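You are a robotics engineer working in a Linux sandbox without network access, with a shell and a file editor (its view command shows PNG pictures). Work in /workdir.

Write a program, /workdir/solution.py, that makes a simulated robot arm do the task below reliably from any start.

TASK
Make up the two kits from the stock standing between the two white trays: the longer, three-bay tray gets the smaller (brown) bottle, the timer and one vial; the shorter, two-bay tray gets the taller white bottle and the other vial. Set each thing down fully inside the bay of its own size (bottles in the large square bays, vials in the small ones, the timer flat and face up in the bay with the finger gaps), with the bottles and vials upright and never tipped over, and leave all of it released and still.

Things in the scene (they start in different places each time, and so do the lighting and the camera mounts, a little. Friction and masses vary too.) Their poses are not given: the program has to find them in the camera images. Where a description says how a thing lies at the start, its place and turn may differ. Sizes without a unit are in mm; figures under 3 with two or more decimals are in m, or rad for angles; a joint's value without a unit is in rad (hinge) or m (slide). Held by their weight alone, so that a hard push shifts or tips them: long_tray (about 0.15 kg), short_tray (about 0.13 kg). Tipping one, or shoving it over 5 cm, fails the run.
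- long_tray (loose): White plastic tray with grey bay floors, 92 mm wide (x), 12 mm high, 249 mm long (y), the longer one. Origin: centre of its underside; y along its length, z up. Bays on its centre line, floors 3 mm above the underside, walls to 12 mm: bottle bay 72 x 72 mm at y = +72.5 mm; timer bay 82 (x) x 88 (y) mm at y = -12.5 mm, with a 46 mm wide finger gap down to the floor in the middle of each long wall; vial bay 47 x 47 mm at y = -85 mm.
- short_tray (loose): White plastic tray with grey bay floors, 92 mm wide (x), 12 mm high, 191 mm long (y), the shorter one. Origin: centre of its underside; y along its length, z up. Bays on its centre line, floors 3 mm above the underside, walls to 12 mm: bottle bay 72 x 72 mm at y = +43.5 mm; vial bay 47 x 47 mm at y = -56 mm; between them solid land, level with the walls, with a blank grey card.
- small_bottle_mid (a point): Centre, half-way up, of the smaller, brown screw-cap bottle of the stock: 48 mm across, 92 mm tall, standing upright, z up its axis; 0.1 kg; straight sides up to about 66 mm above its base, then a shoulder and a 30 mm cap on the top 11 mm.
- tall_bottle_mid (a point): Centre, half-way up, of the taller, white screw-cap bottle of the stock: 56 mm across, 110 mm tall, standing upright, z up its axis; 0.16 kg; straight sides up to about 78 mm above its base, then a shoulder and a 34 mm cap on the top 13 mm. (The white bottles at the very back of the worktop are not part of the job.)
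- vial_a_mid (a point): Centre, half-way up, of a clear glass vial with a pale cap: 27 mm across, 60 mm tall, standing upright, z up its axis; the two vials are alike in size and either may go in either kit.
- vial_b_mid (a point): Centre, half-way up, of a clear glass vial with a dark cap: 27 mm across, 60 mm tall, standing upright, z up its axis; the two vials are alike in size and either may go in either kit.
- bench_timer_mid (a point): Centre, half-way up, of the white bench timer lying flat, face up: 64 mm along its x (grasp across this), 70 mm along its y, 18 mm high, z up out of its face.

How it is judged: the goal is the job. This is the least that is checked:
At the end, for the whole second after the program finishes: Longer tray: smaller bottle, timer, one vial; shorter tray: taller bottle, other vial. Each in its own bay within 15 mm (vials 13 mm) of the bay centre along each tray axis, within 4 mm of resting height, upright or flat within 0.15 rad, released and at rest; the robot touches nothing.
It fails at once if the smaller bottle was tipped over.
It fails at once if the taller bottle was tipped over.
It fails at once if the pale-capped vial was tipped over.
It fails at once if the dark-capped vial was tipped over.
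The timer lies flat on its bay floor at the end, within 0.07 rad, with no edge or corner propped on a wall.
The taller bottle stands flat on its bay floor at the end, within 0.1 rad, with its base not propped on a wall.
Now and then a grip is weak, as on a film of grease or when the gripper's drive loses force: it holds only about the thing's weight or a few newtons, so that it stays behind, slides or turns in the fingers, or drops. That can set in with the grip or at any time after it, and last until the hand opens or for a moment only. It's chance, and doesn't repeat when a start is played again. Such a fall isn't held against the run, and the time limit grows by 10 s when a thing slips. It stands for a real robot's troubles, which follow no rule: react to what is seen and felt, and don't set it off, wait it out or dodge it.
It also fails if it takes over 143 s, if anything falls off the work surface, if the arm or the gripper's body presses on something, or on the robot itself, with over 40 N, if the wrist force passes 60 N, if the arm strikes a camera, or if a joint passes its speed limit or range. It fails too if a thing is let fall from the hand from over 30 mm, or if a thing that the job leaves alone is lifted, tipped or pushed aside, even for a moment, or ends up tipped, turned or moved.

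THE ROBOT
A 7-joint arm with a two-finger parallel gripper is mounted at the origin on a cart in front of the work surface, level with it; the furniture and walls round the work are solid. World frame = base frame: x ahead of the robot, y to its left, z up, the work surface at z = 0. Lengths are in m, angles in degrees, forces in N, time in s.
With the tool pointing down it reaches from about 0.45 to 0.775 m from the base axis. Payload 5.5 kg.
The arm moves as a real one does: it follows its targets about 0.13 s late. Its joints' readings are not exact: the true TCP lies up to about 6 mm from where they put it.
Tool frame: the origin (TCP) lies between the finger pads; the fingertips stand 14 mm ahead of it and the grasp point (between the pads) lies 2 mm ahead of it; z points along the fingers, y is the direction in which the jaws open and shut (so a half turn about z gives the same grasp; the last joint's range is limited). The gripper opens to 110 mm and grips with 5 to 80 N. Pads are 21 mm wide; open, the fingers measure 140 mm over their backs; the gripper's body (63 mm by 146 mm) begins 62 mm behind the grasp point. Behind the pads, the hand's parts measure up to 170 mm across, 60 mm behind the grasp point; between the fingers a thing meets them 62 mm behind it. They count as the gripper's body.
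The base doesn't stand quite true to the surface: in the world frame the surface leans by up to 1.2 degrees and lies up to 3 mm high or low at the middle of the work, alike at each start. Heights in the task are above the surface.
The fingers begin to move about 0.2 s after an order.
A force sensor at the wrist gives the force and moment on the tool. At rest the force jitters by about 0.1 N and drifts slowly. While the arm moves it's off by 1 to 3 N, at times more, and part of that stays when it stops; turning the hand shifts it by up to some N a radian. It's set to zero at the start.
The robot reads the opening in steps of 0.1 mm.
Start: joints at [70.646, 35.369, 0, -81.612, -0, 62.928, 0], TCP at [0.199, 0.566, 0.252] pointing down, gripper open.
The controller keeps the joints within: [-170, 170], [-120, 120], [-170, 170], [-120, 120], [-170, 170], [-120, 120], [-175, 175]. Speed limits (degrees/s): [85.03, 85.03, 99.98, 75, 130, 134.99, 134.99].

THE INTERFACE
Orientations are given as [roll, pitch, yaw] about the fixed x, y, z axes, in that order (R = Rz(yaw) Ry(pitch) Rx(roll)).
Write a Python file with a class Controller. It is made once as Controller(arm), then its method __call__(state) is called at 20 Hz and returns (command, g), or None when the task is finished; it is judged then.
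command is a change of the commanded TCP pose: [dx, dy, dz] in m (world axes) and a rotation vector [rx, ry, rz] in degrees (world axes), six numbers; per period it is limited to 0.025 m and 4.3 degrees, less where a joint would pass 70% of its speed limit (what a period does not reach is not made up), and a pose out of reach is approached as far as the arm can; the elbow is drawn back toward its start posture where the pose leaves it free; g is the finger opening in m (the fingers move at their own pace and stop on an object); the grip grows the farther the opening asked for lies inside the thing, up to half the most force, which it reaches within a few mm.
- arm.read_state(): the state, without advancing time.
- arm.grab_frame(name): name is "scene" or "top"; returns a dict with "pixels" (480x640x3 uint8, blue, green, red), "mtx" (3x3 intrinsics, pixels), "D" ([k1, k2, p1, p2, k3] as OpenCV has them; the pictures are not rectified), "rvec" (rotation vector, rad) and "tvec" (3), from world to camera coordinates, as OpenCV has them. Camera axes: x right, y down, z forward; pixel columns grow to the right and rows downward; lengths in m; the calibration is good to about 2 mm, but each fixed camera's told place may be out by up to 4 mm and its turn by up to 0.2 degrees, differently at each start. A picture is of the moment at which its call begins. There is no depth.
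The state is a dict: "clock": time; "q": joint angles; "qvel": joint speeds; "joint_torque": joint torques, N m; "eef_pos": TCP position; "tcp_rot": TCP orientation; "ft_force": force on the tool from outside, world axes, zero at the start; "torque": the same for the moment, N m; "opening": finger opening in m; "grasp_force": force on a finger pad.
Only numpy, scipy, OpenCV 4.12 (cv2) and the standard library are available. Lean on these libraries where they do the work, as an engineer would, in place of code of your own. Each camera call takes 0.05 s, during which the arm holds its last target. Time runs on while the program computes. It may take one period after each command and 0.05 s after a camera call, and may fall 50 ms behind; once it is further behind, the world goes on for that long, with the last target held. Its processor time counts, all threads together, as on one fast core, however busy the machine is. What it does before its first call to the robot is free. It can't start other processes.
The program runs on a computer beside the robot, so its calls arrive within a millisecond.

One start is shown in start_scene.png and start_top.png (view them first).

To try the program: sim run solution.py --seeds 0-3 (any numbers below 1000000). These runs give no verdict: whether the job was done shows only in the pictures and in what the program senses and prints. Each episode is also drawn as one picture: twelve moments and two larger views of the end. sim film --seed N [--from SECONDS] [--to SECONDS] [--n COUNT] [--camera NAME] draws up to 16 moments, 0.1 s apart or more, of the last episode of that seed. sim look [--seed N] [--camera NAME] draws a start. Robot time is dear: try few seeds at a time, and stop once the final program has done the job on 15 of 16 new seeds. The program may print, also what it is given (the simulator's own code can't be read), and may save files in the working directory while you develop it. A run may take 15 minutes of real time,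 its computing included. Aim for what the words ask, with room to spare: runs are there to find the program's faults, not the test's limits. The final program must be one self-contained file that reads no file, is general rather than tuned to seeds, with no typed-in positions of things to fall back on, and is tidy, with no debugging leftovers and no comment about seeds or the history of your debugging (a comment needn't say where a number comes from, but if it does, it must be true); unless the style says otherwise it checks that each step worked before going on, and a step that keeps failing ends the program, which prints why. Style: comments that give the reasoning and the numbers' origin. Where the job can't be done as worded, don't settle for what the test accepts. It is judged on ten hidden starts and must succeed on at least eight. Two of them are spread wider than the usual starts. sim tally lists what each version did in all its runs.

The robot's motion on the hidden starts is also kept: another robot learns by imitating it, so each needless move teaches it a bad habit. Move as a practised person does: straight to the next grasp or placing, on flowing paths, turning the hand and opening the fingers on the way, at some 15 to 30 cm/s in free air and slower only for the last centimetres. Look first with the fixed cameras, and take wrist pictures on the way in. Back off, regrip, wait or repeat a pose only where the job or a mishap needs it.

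View /workdir/start_scene.png

View /workdir/start_top.png

```bash
cd /workdir; ls -la; sim --help; sim run --help; sim look --help; sim film --help; nproc; python3 -V
```

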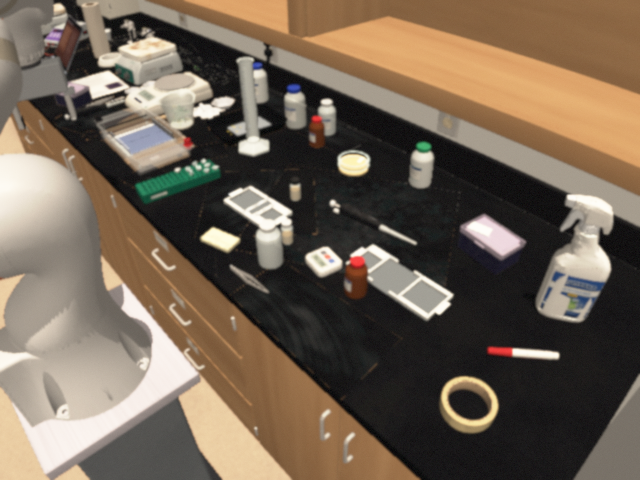

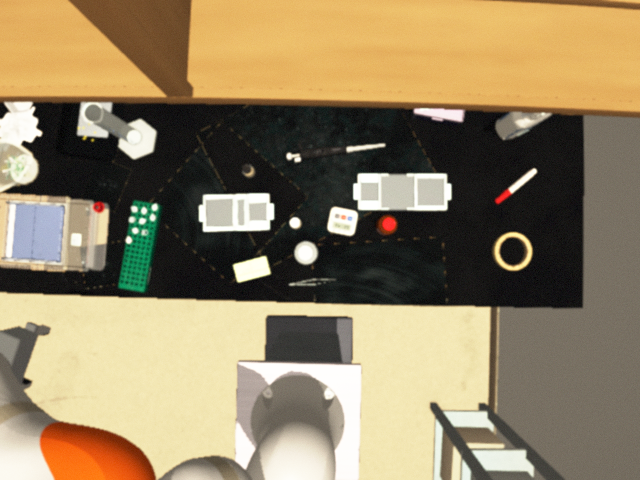

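```text
total 948
drwxr-xr-x  3 agent agent   4096 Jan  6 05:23 .
drwxr-xr-x 23 root  root    4096 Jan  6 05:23 ..
drwxr-xr-x  2 agent agent   4096 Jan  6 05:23 pics
-rw-r--r--  1 agent agent 470162 Jan  1  1970 start_scene.png
-rw-r--r--  1 agent agent 483668 Jan  1  1970 start_top.png
usage: sim [-h] {run,look,film,tally} ...

positional arguments:
  {run,look,film,tally}

options:
  -h, --help            show this help message and exit
usage: sim run [-h] [--seeds SEEDS] [--film] program

positional arguments:
  program

options:
  -h, --help     show this help message and exit
  --seeds SEEDS
  --film
usage: sim look [-h] [--seed SEED] [--camera CAMERA]

options:
  -h, --help       show this help message and exit
  --seed SEED
  --camera CAMERA
usage: sim film [-h] [--seed SEED] [--from START] [--to STOP] [--n N]
                [--camera CAMERA]

options:
  -h, --help       show this help message and exit
  --seed SEED
  --from START
  --to STOP
  --n N
  --camera CAMERA
4
Python 3.13.15
```

```bash
cd /workdir; mkdir -p data; cat > grab.py <<'E'
import numpy as np, pickle, os, glob
class Controller:
    def __init__(s, arm):
        s.arm=arm
        d={'state':arm.read_state()}
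        for n in ('scene','top'):
            d[n]=[arm.grab_frame(n) for _ in range(3)]
        k=len(glob.glob('/workdir/data/g*.pkl'))
        pickle.dump(d,open('/workdir/data/g%03d.pkl'%k,'wb'))
        print(k,d['state'])
        for n in ('scene','top'):
            print({a:b for a,b in d[n][0].items() if a!='pixels'})
    def __call__(s,st): return None
E
sim run grab.py --seeds 0-1; ls pics data; sim look --seed 2; sim tally
```

```text
seed 0: ran (1.6 s)
  peaks (forces smoothed over 0.04 s; joint_speed as a share of its limit): {'wrist_N': 0.03, 'joint_speed': 0.0}
  printed:
    1 {'clock': 0.0, 'q': array([ 7.06454722e+01,  3.53685635e+01,  4.31653199e-04, -8.16120083e+01,
           -4.90289710e-07,  6.29274372e+01,  4.24369765e-04]), 'qvel': array([-0.05714717,  0.00529144, -0.04925008,  0.04102461,  0.02573195,
            0.11836661,  0.01043376]), 'joint_torque': array([ 8.03130974e-01, -5.99507994e+01, -7.54577062e-02,  2.48106044e+01,
           -6.00790815e-01, -1.96966430e-02,  1.11995462e-02]), 'eef_pos': array([0.19884589, 0.56609964, 0.25151212]), 'tcp_rot': array([ 1.79999750e+02,  9.19909629e-02, -1.09354600e+02]), 'ft_force': array([0., 0., 0.]), 'torque': array([-0.00251644, -0.00162773, -0.00378513]), 'grasp_force': 0.0, 'opening': 0.11048400000000001}
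    {'mtx': array([[478.25586117,   0.        , 325.05678482],
           [  0.        , 478.25586117, 243.04776771],
           [  0.        ,   0.        ,   1.        ]]), 'D': array([-0.10832282,  0.        ,  0.        ,  0.        ,  0.        ]), 'rvec': array([ 2.16524395, -0.82087424,  0.36341634]), 'tvec': array([-0.43015654,  0.21544351,  0.89410087])}
    {'mtx': array([[534.80315315,   0.        , 326.62906556],
           [  0.        , 534.80315315, 226.63429753],
           [  0.        ,   0.        ,   1.        ]]), 'D': array([-0.08696915,  0.        ,  0.        ,  0.        ,  0.        ]), 'rvec': array([ 2.19983236, -2.18970012,  0.0939126 ]), 'tvec': array([-0.06647987,  0.52018371,  1.33945368])}
seed 1: ran (1.6 s)
  peaks (forces smoothed over 0.04 s; joint_speed as a share of its limit): {'wrist_N': 0.03, 'joint_speed': 0.0}
  printed:
    0 {'clock': 0.0, 'q': array([ 7.06457429e+01,  3.53688116e+01,  5.41566990e-05, -8.16122778e+01,
            7.59753451e-05,  6.29281531e+01, -1.10662047e-04]), 'qvel': array([-0.04859653,  0.027007  ,  0.0623096 ,  0.09160976,  0.03307187,
            0.07398212,  0.02718602]), 'joint_torque': array([ 8.04765338e-01, -5.99386382e+01, -6.96113650e-02,  2.48250810e+01,
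           -5.89957756e-01, -1.50258830e-02,  1.10091342e-02]), 'eef_pos': array([0.19884437, 0.56609386, 0.25150784]), 'tcp_rot': array([ 1.79999901e+02,  9.07574729e-02, -1.09354137e+02]), 'ft_force': array([0., 0., 0.]), 'torque': array([ 0.0037352 , -0.00854598,  0.00252841]), 'grasp_force': 0.0, 'opening': 0.11048400000000001}
    {'mtx': array([[478.25586117,   0.        , 325.05678482],
           [  0.        , 478.25586117, 243.04776771],
           [  0.        ,   0.        ,   1.        ]]), 'D': array([-0.10832282,  0.        ,  0.        ,  0.        ,  0.        ]), 'rvec': array([ 2.16824683, -0.80389771,  0.38743792]), 'tvec': array([-0.44374142,  0.23150213,  0.87308733])}
    {'mtx': array([[534.80315315,   0.        , 326.62906556],
           [  0.        , 534.80315315, 226.63429753],
           [  0.        ,   0.        ,   1.        ]]), 'D': array([-0.08696915,  0.        ,  0.        ,  0.        ,  0.        ]), 'rvec': array([ 2.18922714, -2.23127816,  0.07394483]), 'tvec': array([-0.07505841,  0.49077989,  1.34843471])}
2 run
data:
g000.pkl
g001.pkl

pics:
picture: /workdir/pics/look_1.png
version 1, grab.py: 2 runs, on seeds 0-1; peak wrist force 0 N, highest fall 0 mm, largest shift of a thing to be left alone 0 mm
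The program as it stands hasn't run.
```

```bash
cd /workdir; sed -i '/print/d;/for n in (.scene.,.top.):$/{x;s/^/x/;/xx/{x;d};x}' grab.py; cat > grab.py <<'E'
import numpy as np, pickle, os, glob, time
class Controller:
    def __init__(s, arm):
        d={'state':arm.read_state()}
        for n in ('scene','top'):
            d[n]=[arm.grab_frame(n) for _ in range(3)]
        k='%.4f'%abs(d['top'][0]['tvec'][0])
        pickle.dump(d,open('/workdir/data/t%s.pkl'%k,'wb'))
        print('KEY',k)
    def __call__(s,st): return None
E
mv data/g001.pkl data/s0.pkl; mv data/g000.pkl data/s1.pkl
sim run grab.py --seeds 2-11 > out.txt; cat out.txt | grep -E "seed|KEY" | paste - - | awk '{gsub(":","",$2); print "mv data/t"$NF".pkl data/s"$2".pkl"}' | sh; ls data
cat > mont.py <<'E'
import pickle,cv2,numpy as np,sys
seeds=[int(a) for a in sys.argv[1:]]
for n,sl in (('top',np.s_[90:320,140:520]),('scene',np.s_[130:360,160:540])):
    ims=[]
    for s in seeds:
        d=pickle.load(open(f'data/s{s}.pkl','rb'))
        im=cv2.resize(d[n][0]['pixels'][sl],None,fx=1.7,fy=1.7,interpolation=cv2.INTER_CUBIC)
        cv2.putText(im,str(s),(5,20),0,.7,(0,255,0),2); ims.append(im)
    cv2.imwrite(f'pics/m_{n}.png',np.vstack([np.hstack(ims[i:i+3]) for i in range(0,len(ims),3)]))
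E
python3 mont.py 0 1 2 3 4 5 6 7 8 9 10 11
```

View /workdir/pics/m_top.png

View /workdir/pics/m_scene.png

```text
s0.pkl
s1.pkl
s10.pkl
s11.pkl
s2.pkl
s3.pkl
s4.pkl
s6.pkl
s7.pkl
s8.pkl
s9.pkl
mv: cannot stat 'data/t0.0705.pkl': No such file or directory
Traceback (most recent call last):
  File "/workdir/mont.py", line 6, in <module>
    d=pickle.load(open(f'data/s{s}.pkl','rb'))
                  ~~~~^^^^^^^^^^^^^^^^^^^^^^^
FileNotFoundError: [Errno 2] No such file or directory: 'data/s5.pkl'
```

```text
The path /workdir/pics/m_top.png does not exist. Please provide a valid path.
```

```text
The path /workdir/pics/m_scene.png does not exist. Please provide a valid path.
```

```bash
cd /workdir; grep -E "seed|KEY" out.txt | paste - -; cp data/s0.pkl data/s5.pkl; python3 mont.py 0 1 2 3 4 5 6 7 8 9 10 11; rm data/s5.pkl
```

View /workdir/pics/m_top.png

View /workdir/pics/m_scene.png

```text
seed 2: ran (1.6 s)	    KEY 0.0624
seed 3: ran (1.6 s)	    KEY 0.0696
seed 4: ran (1.6 s)	    KEY 0.0705
seed 5: ran (1.6 s)	    KEY 0.0705
seed 6: ran (1.6 s)	    KEY 0.0979
seed 7: ran (1.6 s)	    KEY 0.0928
seed 8: ran (1.6 s)	    KEY 0.0724
seed 9: ran (1.6 s)	    KEY 0.0670
seed 10: ran (1.6 s)	    KEY 0.0841
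seed 11: ran (1.6 s)	    KEY 0.0800
```

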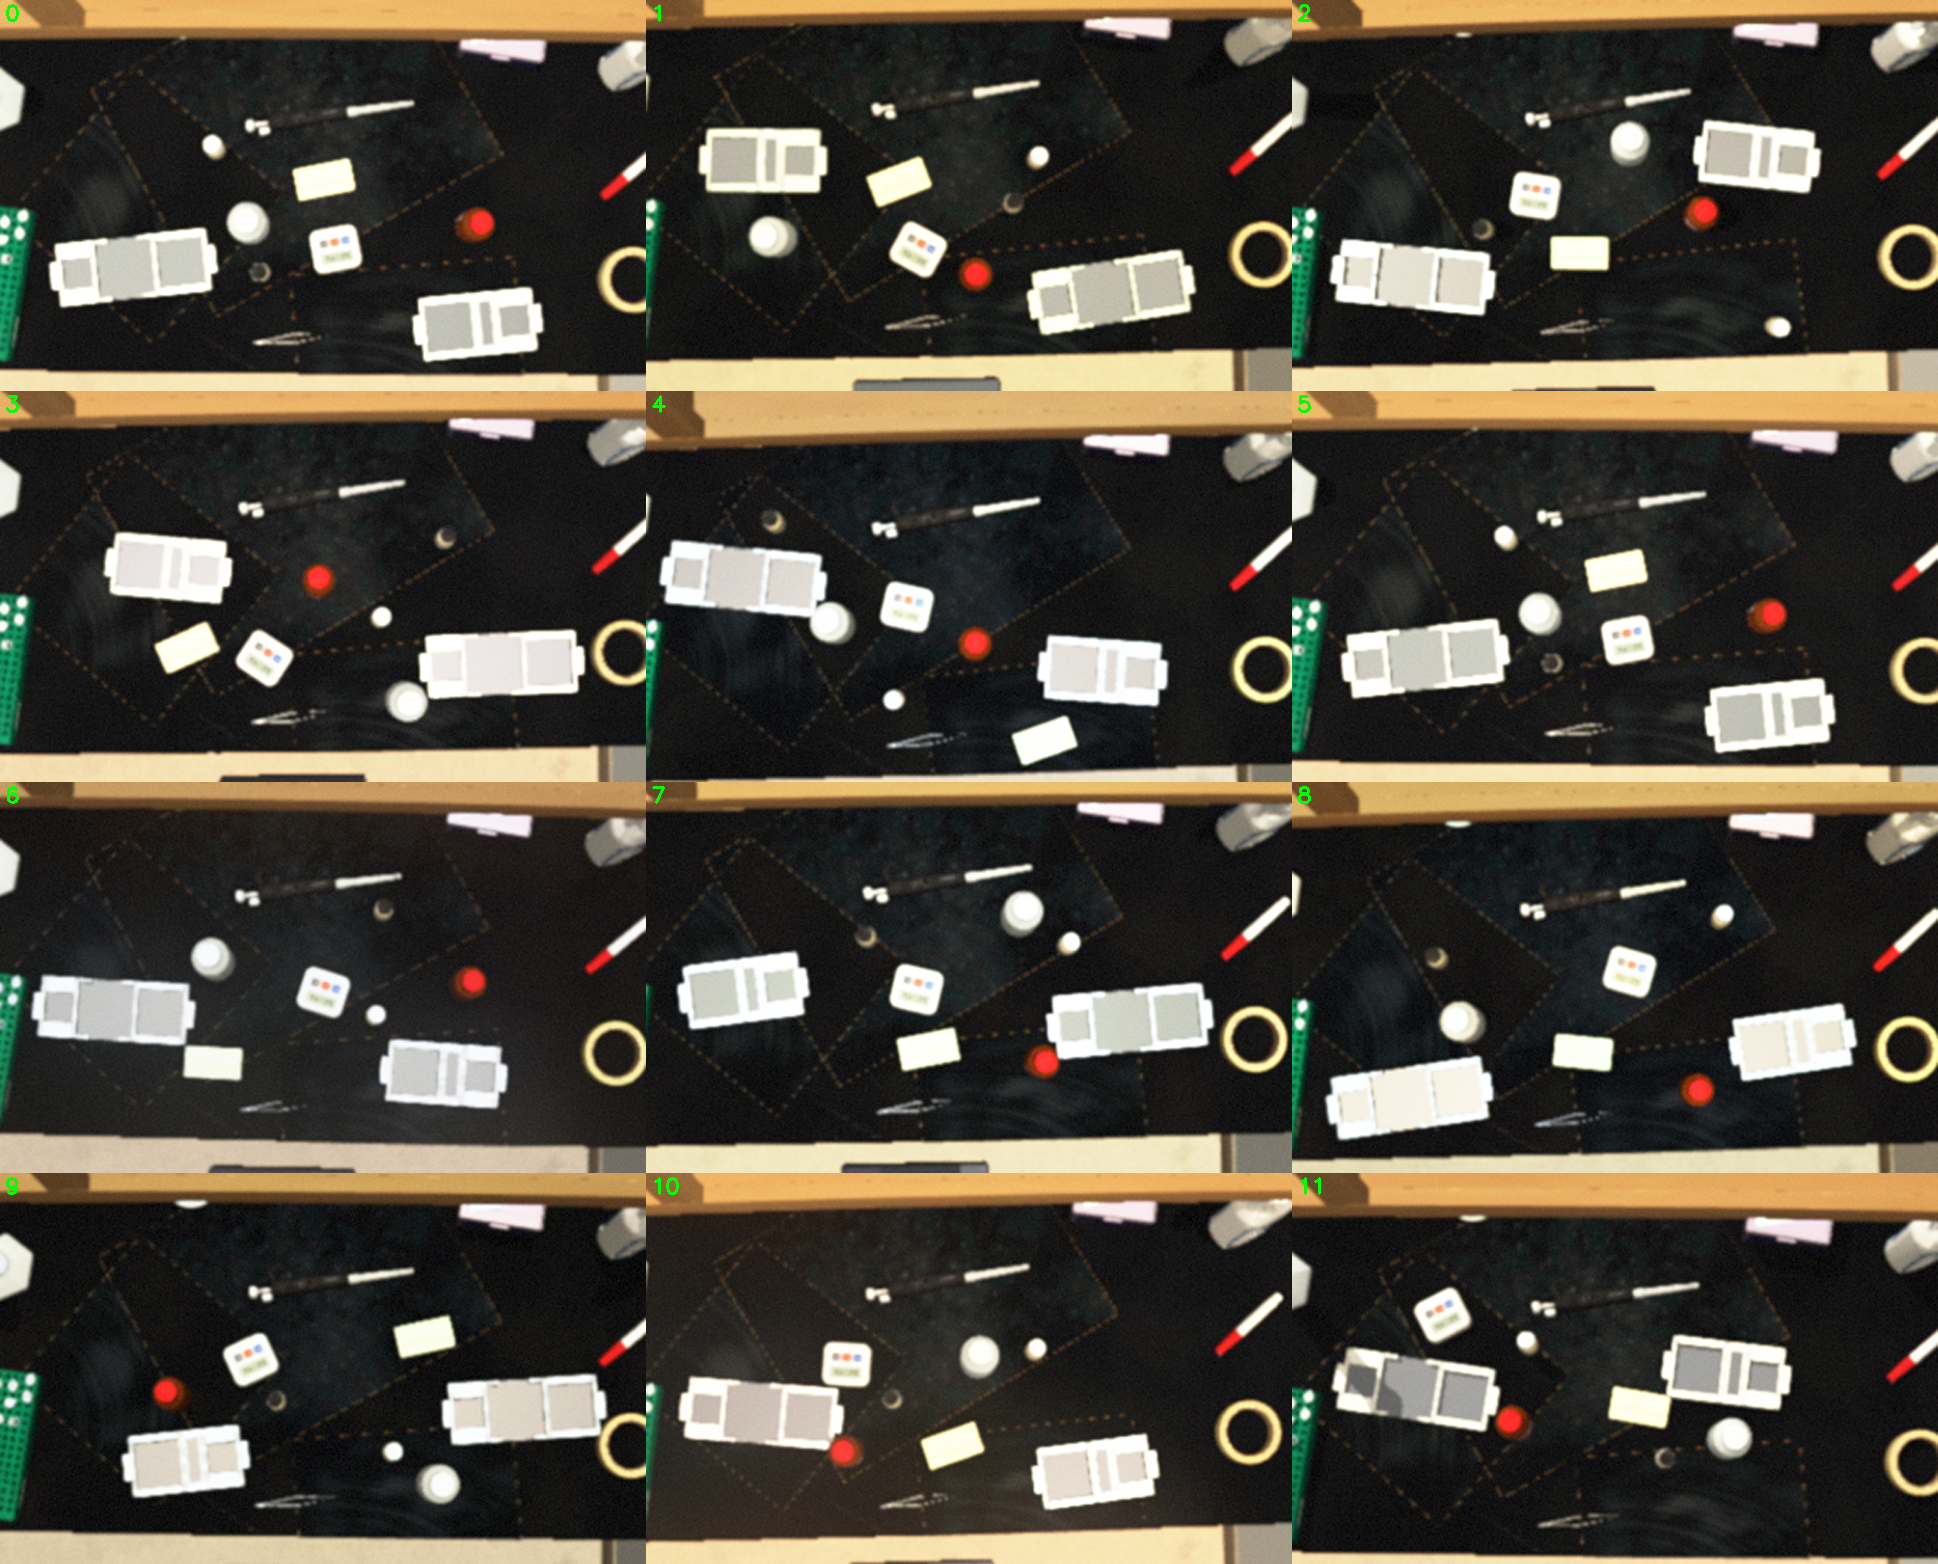

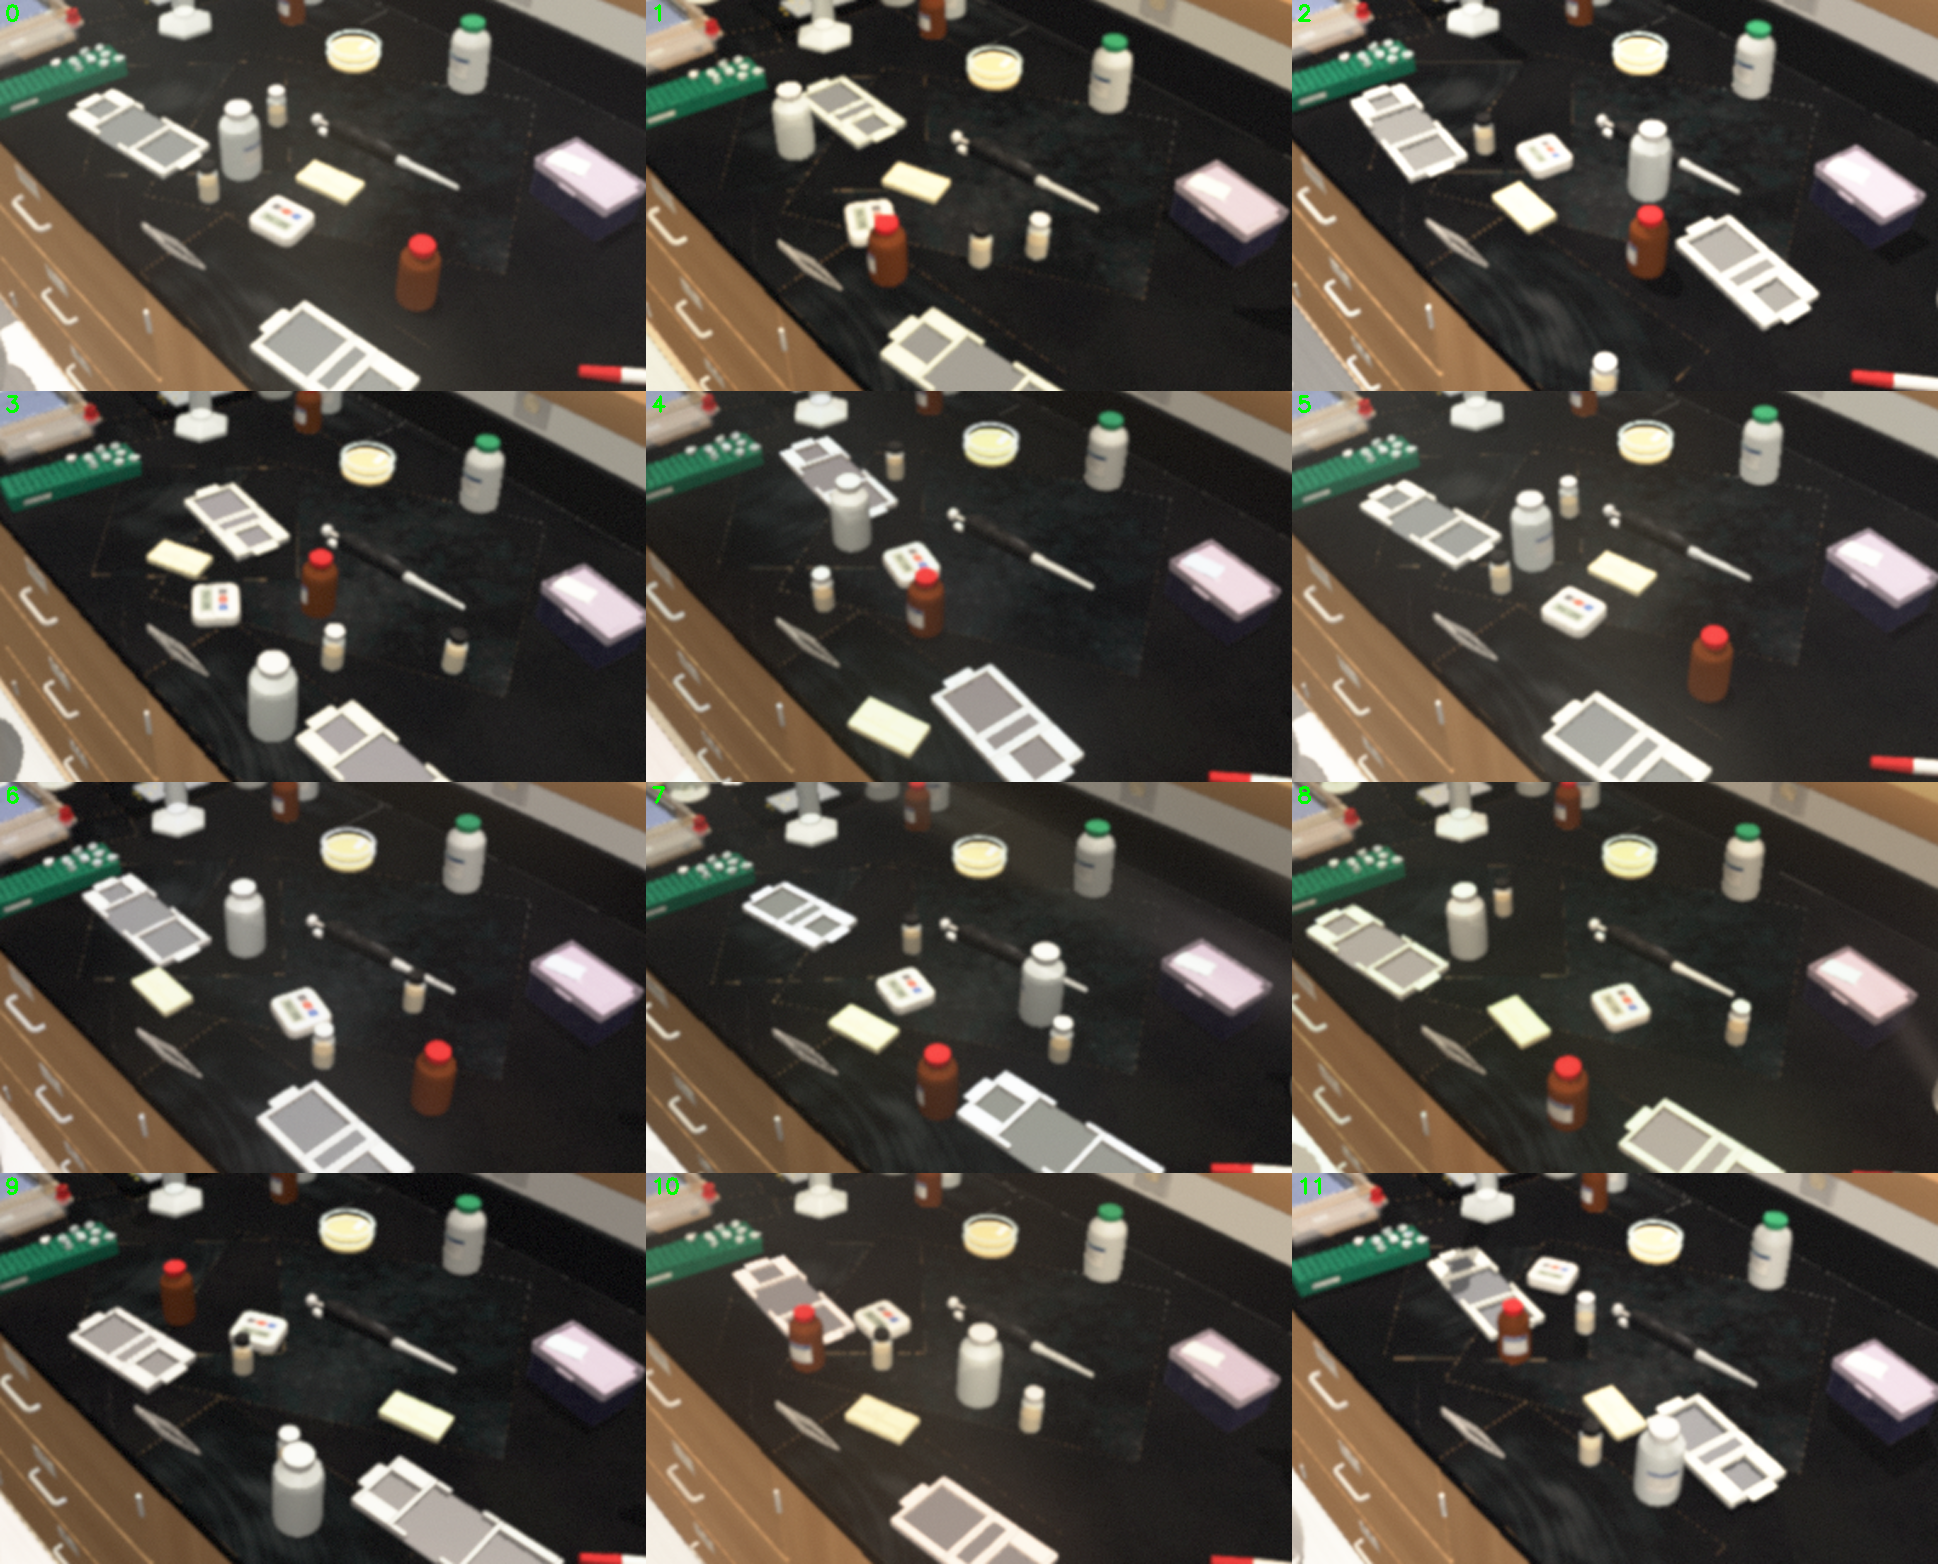

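```bash
cd /workdir; mv data/s4.pkl data/s5.pkl; cat > z.py <<'E'
import pickle,cv2,numpy as np,sys
for s in (0,1,2,3,5):
    d=pickle.load(open(f'data/s{s}.pkl','rb'))
    for n in ('top','scene'):
        f=d[n][0];R=cv2.Rodrigues(f['rvec'])[0];print(s,n,-R.T@f['tvec'], np.std(d[n][0]['pixels'].astype(float)-d[n][1]['pixels'])/1.41)
d=pickle.load(open(f'data/s0.pkl','rb'))
av=lambda n:np.mean([f['pixels'] for f in d[n]],0).astype(np.uint8)
cv2.imwrite('pics/z1.png',cv2.resize(av('top')[150:310,160:470],None,fx=6,fy=6,interpolation=cv2.INTER_CUBIC))
cv2.imwrite('pics/z2.png',cv2.resize(av('scene')[170:380,190:450],None,fx=6,fy=6,interpolation=cv2.INTER_CUBIC))
E
python3 z.py
```

View /workdir/pics/z1.png

View /workdir/pics/z2.png

```text
0 top [ 0.42757871 -0.04108907  1.37282008] 2.3484903088283366
0 scene [-0.02412898 -0.68714984  0.74706747] 1.2563702728673676
1 top [ 0.42985337 -0.05257812  1.37012279] 2.481442498191332
1 scene [-0.00886326 -0.66927899  0.75151065] 1.505303377137081
2 top [ 0.41413522 -0.0587323   1.3967174 ] 2.4279049334708547
2 scene [-0.02824709 -0.68889686  0.7576348 ] 1.4012637074348995
3 top [ 0.42965906 -0.05935428  1.39220327] 2.418062977450842
3 scene [-0.0193811  -0.67760909  0.76165801] 1.497211791760319
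5 top [ 0.43165562 -0.05412003  1.36763427] 2.488361868984493
5 scene [-0.0127655  -0.66604244  0.77129424] 1.5052637270687503
```

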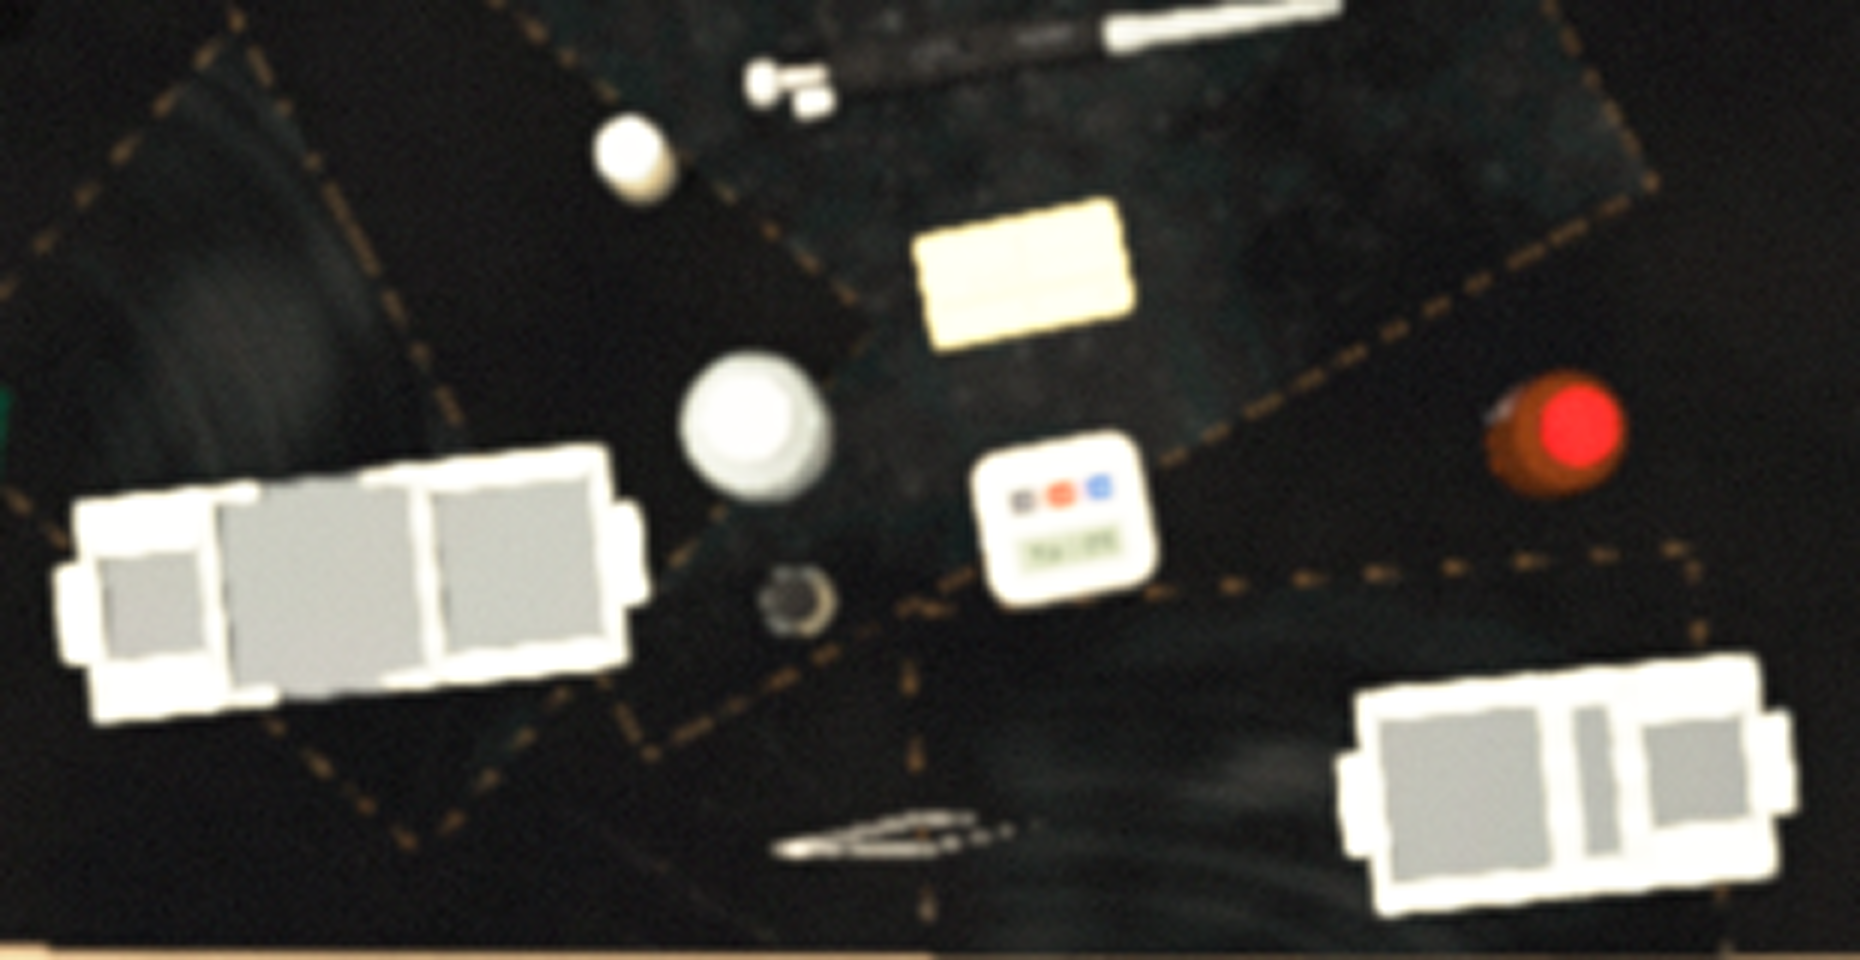

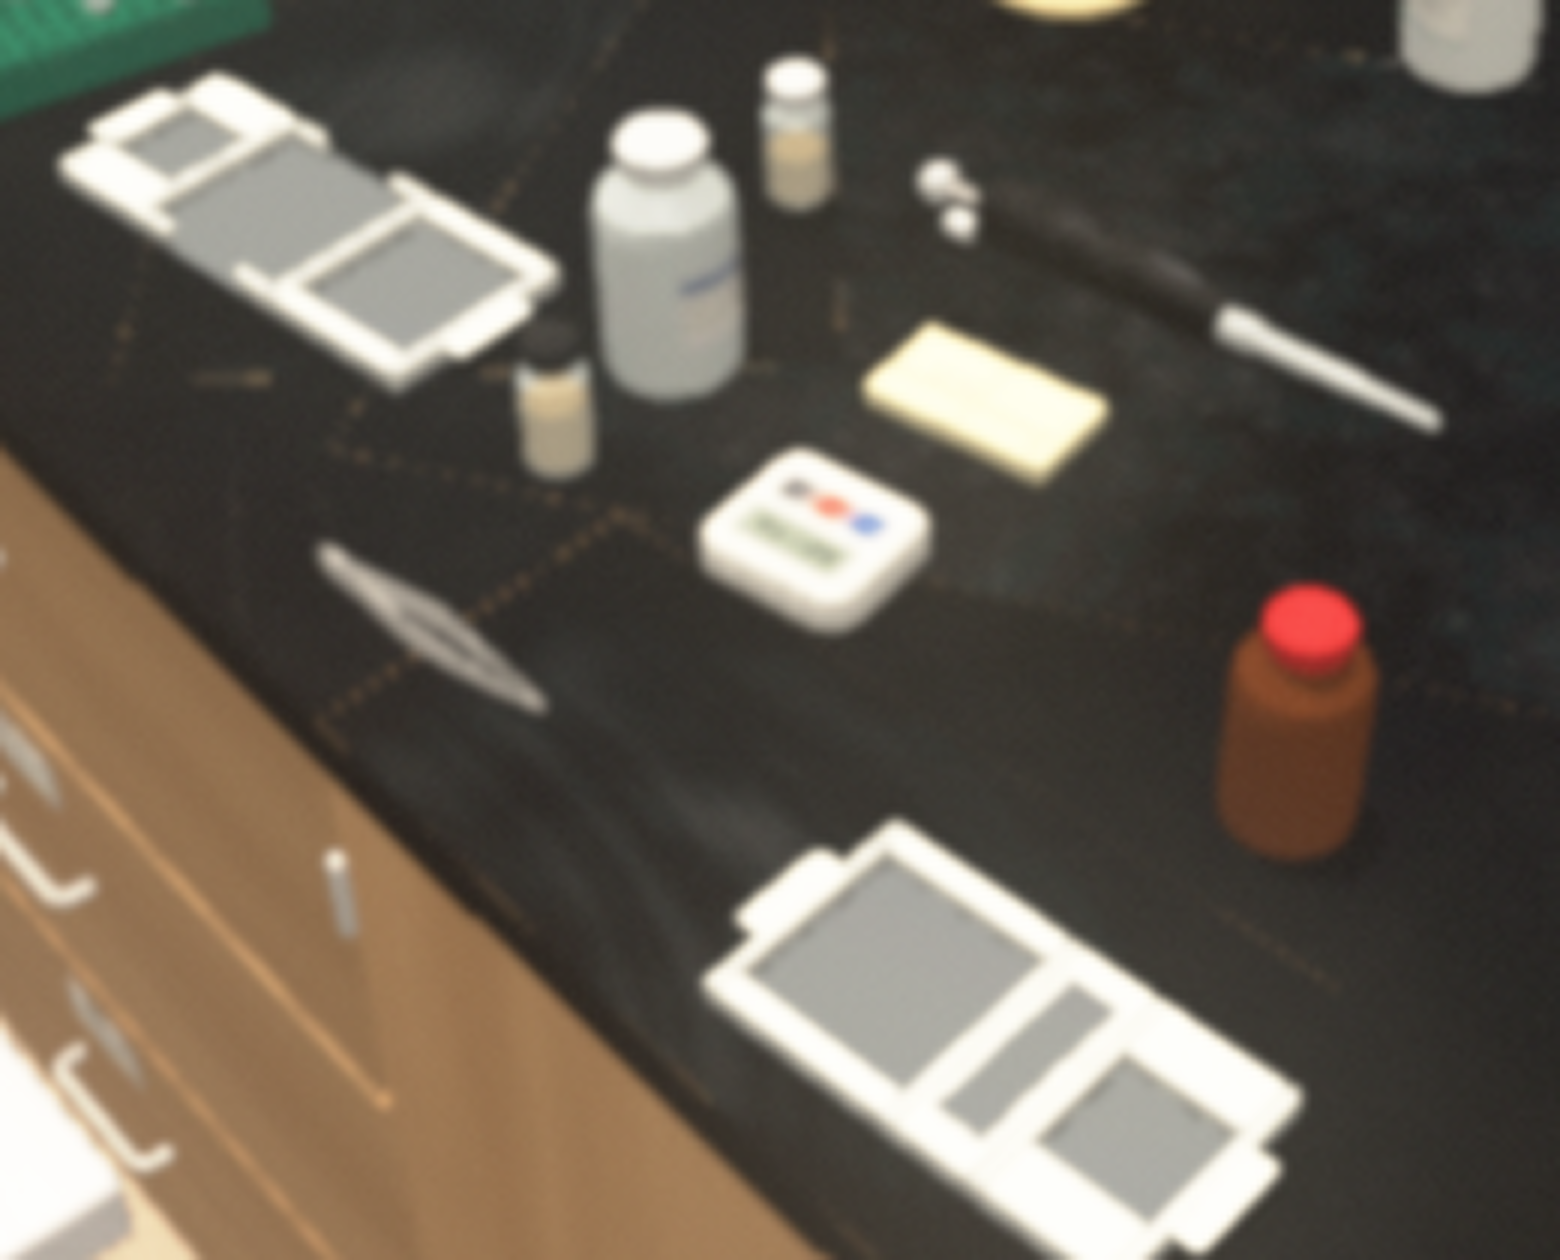

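```bash
cd /workdir; cat > bev.py <<'E'
import pickle,cv2,numpy as np,sys
d=pickle.load(open(f'data/s0.pkl','rb'))
out=[]
for n in ('top','scene'):
    f=d[n][0]
    xs=np.arange(1.1,0.3,-.001);ys=np.arange(.7,-.7,-.001)
    X,Y=np.meshgrid(xs,ys,indexing='ij');P=np.stack([X,Y,0*X+.006],-1).reshape(-1,3)
    uv=cv2.projectPoints(P,f['rvec'],f['tvec'],f['mtx'],f['D'])[0].reshape(*X.shape,2).astype(np.float32)
    im=cv2.remap(f['pixels'],uv,None,cv2.INTER_CUBIC)
    for i in range(0,800,100): cv2.line(im,(0,i),(1400,i),(0,200,0));cv2.putText(im,'%.1f'%xs[i],(0,i+14),0,.5,(0,255,255))
    for i in range(0,1400,100): cv2.line(im,(i,0),(i,800),(0,200,0));cv2.putText(im,'%.1f'%ys[i],(i,790),0,.5,(0,255,255))
    out.append(im)
cv2.imwrite('pics/bev.png',np.vstack(out))
E
python3 bev.py
```

View /workdir/pics/bev.png

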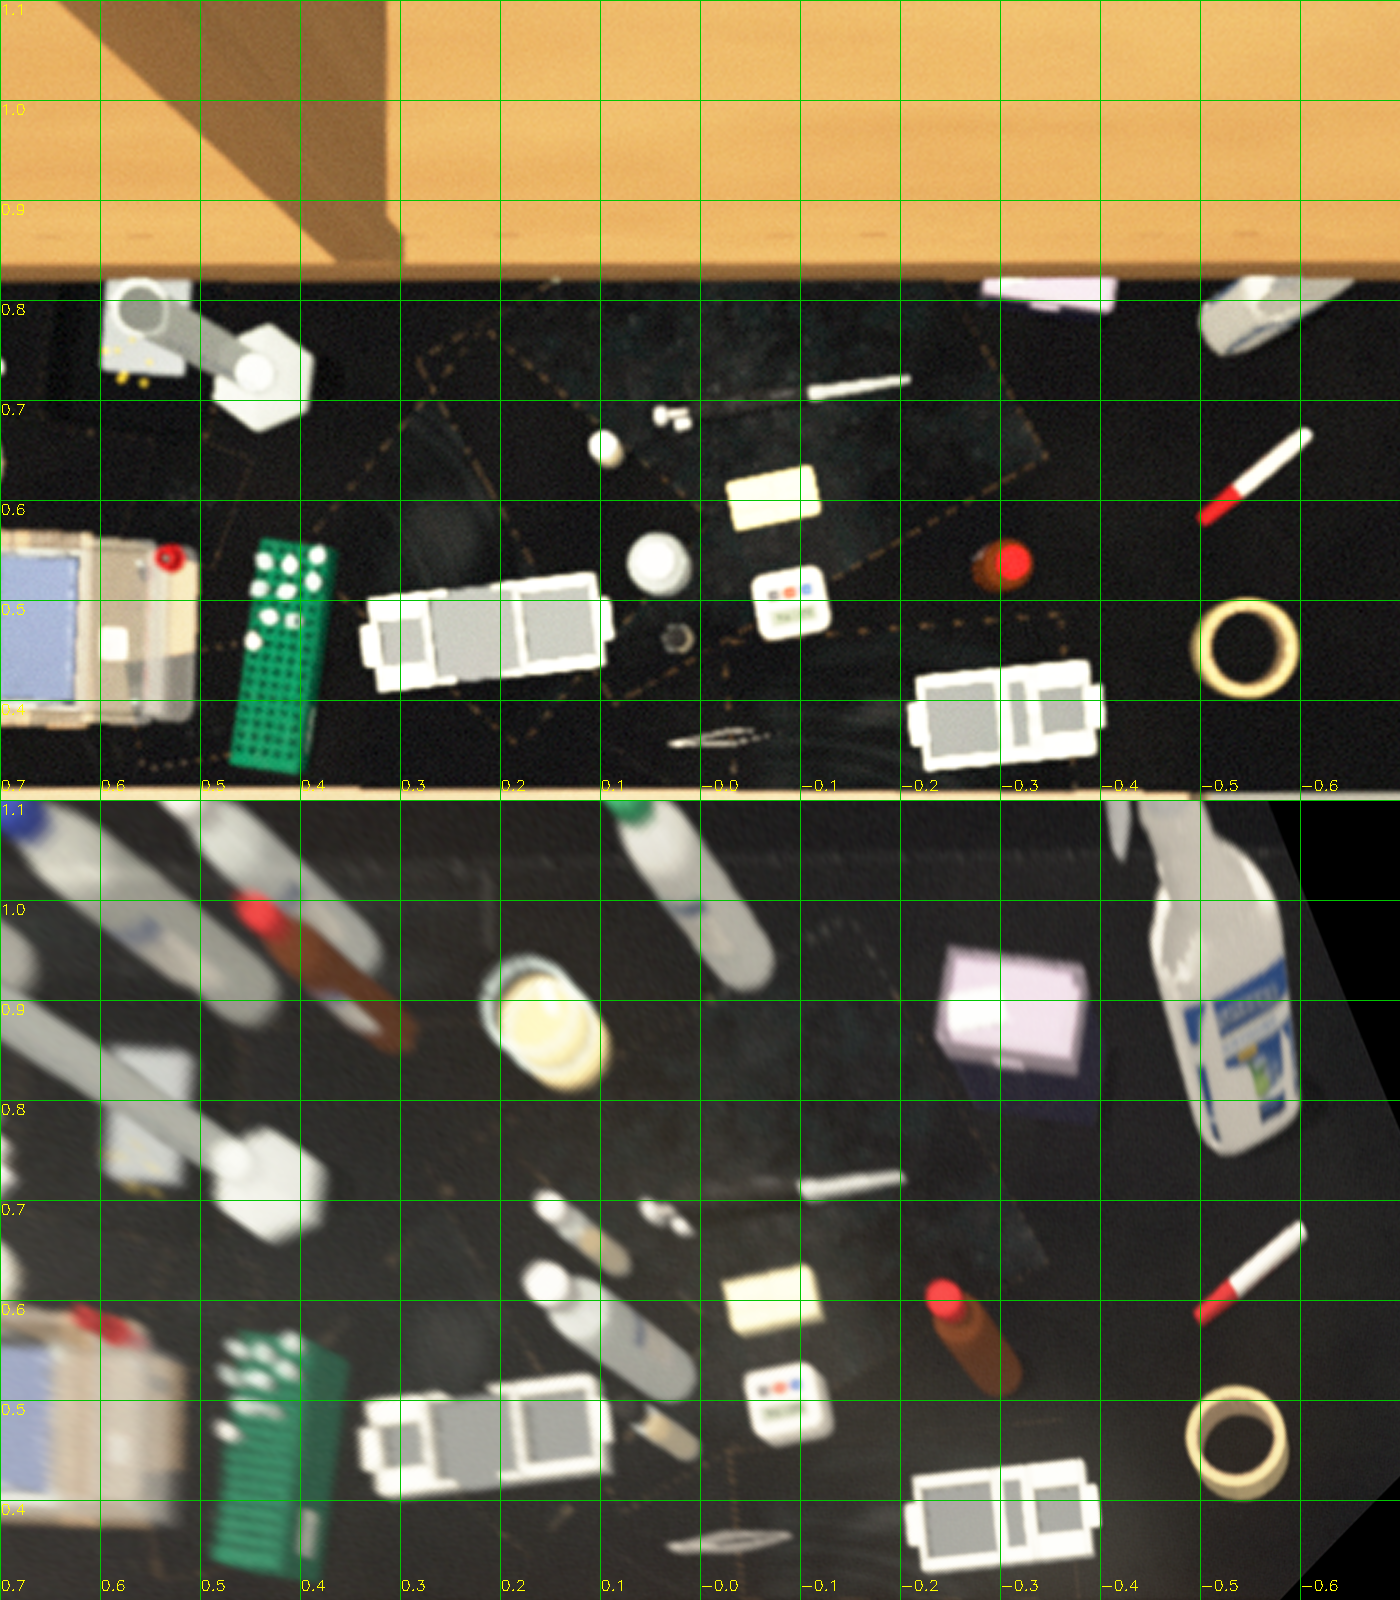

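```bash
cd /workdir; cat > shelf.py <<'E'
import pickle,cv2,numpy as np,sys
d=pickle.load(open(f'data/s0.pkl','rb'))
f=d['scene'][0];im=cv2.resize(f['pixels'],None,fx=2,fy=2,interpolation=cv2.INTER_CUBIC)
for h in (.3,.35,.4,.45,.5,.55):
    x=.4276+(.82-.4276)*(1.373-h)/1.367
    P=np.array([[x,y,h] for y in np.linspace(-.4,1,30)])
    uv=cv2.projectPoints(P,f['rvec'],f['tvec'],f['mtx'],f['D'])[0].reshape(-1,2)*2
    cv2.polylines(im,[uv.astype(np.int32)],False,(0,255,0));cv2.putText(im,'%.2f %.3f'%(h,x),tuple(uv[8].astype(int)),0,.6,(255,0,0),2)
cv2.imwrite('pics/sh.png',im)
E
python3 shelf.py
```

View /workdir/pics/sh.png

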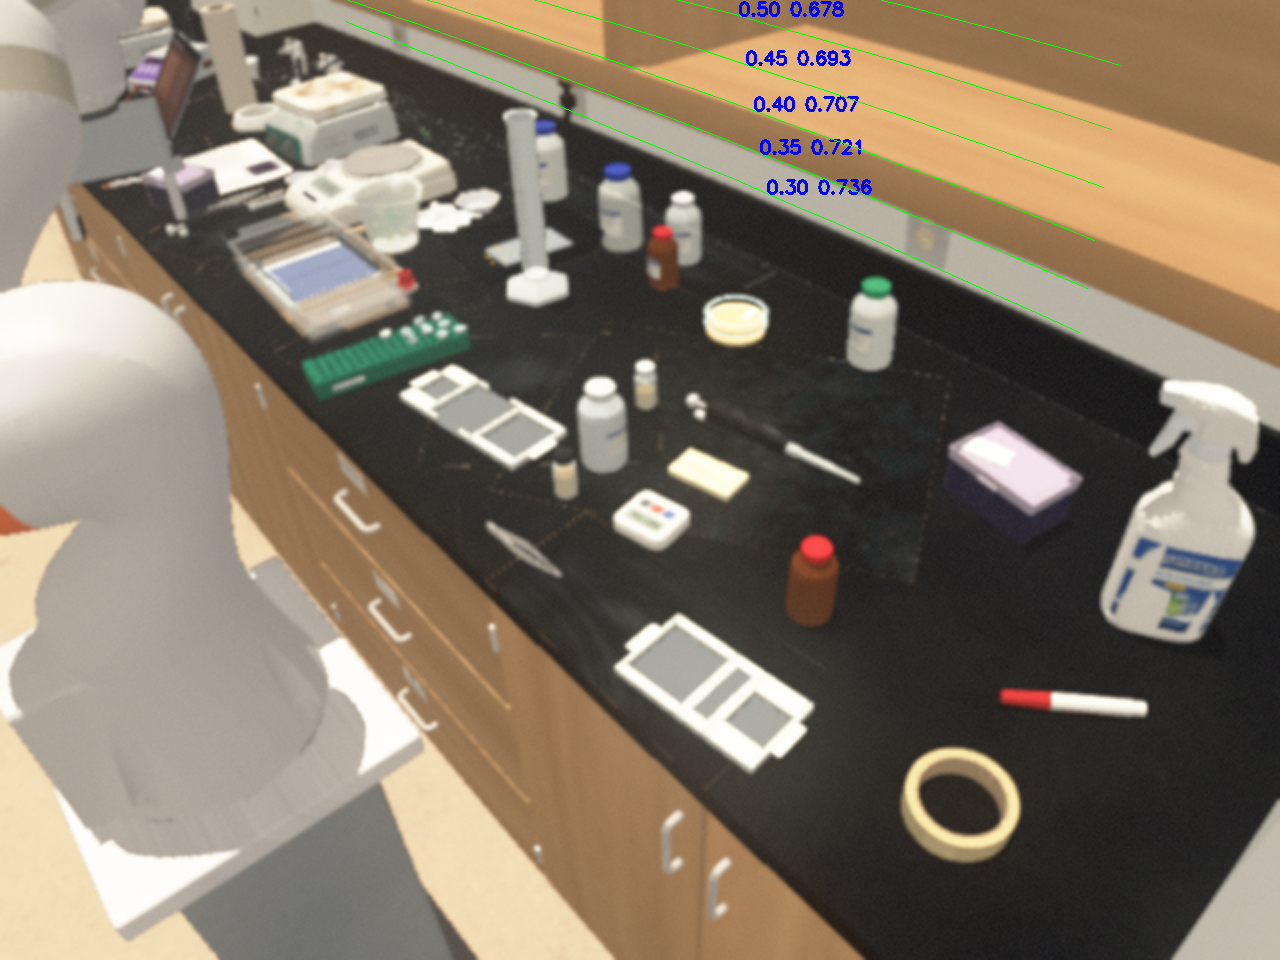

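```bash
cd /workdir; cat > probe.py <<'E'
import numpy as np, pickle
from scipy.spatial.transform import Rotation as Ro
class Controller:
    def __init__(s, arm):
        s.arm=arm; s.st=arm.read_state(); s.p=s.st['eef_pos'].copy(); s.R=Ro.from_euler('xyz',s.st['tcp_rot'],degrees=True)
        s.g=.11; s.log=[]; s.fr=[]; s.it=s.run()
        s.key='%.4f'%abs(arm.grab_frame('top')['tvec'][0])
    def __call__(s,st):
        s.st=st; s.log.append((st,s.p.copy(),s.g))
        r=next(s.it,None)
        if r is None: pickle.dump((s.log,s.fr),open(f'/workdir/data/probe{s.key}.pkl','wb'))
        return r
    def step(s,p,R):
        c=np.r_[p-s.p,(R*s.R.inv()).as_rotvec(degrees=True)]; s.p=p;s.R=R
        return c,s.g
    def go(s,p,yaw,T):
        p0=s.p;R0=s.R;p=np.array(p);rv=(Ro.from_euler('xyz',[180,0,yaw],degrees=True)*R0.inv()).as_rotvec();n=int(T*20)
        for i in range(1,n+1):
            u=i/n;u=u*u*(3-2*u); yield s.step(p0+(p-p0)*u,Ro.from_rotvec(rv*u)*R0)
    def wait(s,n):
        for i in range(n): yield s.step(s.p,s.R)
    def snap(s):
        s.fr.append((s.arm.read_state(),s.arm.grab_frame('top'),s.arm.grab_frame('scene')))
    def touch(s):
        yield from s.wait(6); f0=s.st['ft_force'].copy()
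        while s.st['ft_force'][2]-f0[2]<4 and s.p[2]>-.005: yield s.step(s.p-[0,0,.0006],s.R)
        yield from s.wait(5)
        print('touch',s.st['eef_pos'].round(4),s.p.round(4),(s.st['ft_force']-f0).round(1),s.st['q'].round(1)); s.snap()
    def run(s):
        yield from s.go([.45,.33,.22],-150,1.8)
        for x,y,yaw,g in PTS:
            s.g=g
            yield from s.go([x,y,.17],yaw,1.8); yield from s.wait(4); s.snap()
            yield from s.go([x,y,.03],yaw,1.); yield from s.touch()
            yield from s.go([x,y,.17],yaw,.9)
PTS=[(.60,.25,-180,.06),(.43,-.11,-135,.06),(.60,-.39,-180,.03)]
E
sim run probe.py --seeds 0; ls pics data
```

```text
seed 0: stopped at 13.02 s: the force at the wrist passed 60 N (13.02 s)
  peaks (forces smoothed over 0.04 s; joint_speed as a share of its limit): {'wrist_N': 60.32, 'joint_speed': 0.5}
  printed:
    touch [0.6001 0.25   0.0113] [0.6    0.25   0.0102] [-13.4  -2.9  41.2] [ 24.   61.   -2.3 -74.    2.8  45.1  20.9]
seed 0 drawn, picture: /workdir/pics/film_13_0.png
1 run
data:
s0.pkl
s1.pkl
s10.pkl
s11.pkl
s2.pkl
s3.pkl
s5.pkl
s6.pkl
s7.pkl
s8.pkl
s9.pkl

pics:
bev.png
film_13_0.png
look_1.png
m_scene.png
m_top.png
sh.png
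z1.png
z2.png
```

View /workdir/pics/film_13_0.png

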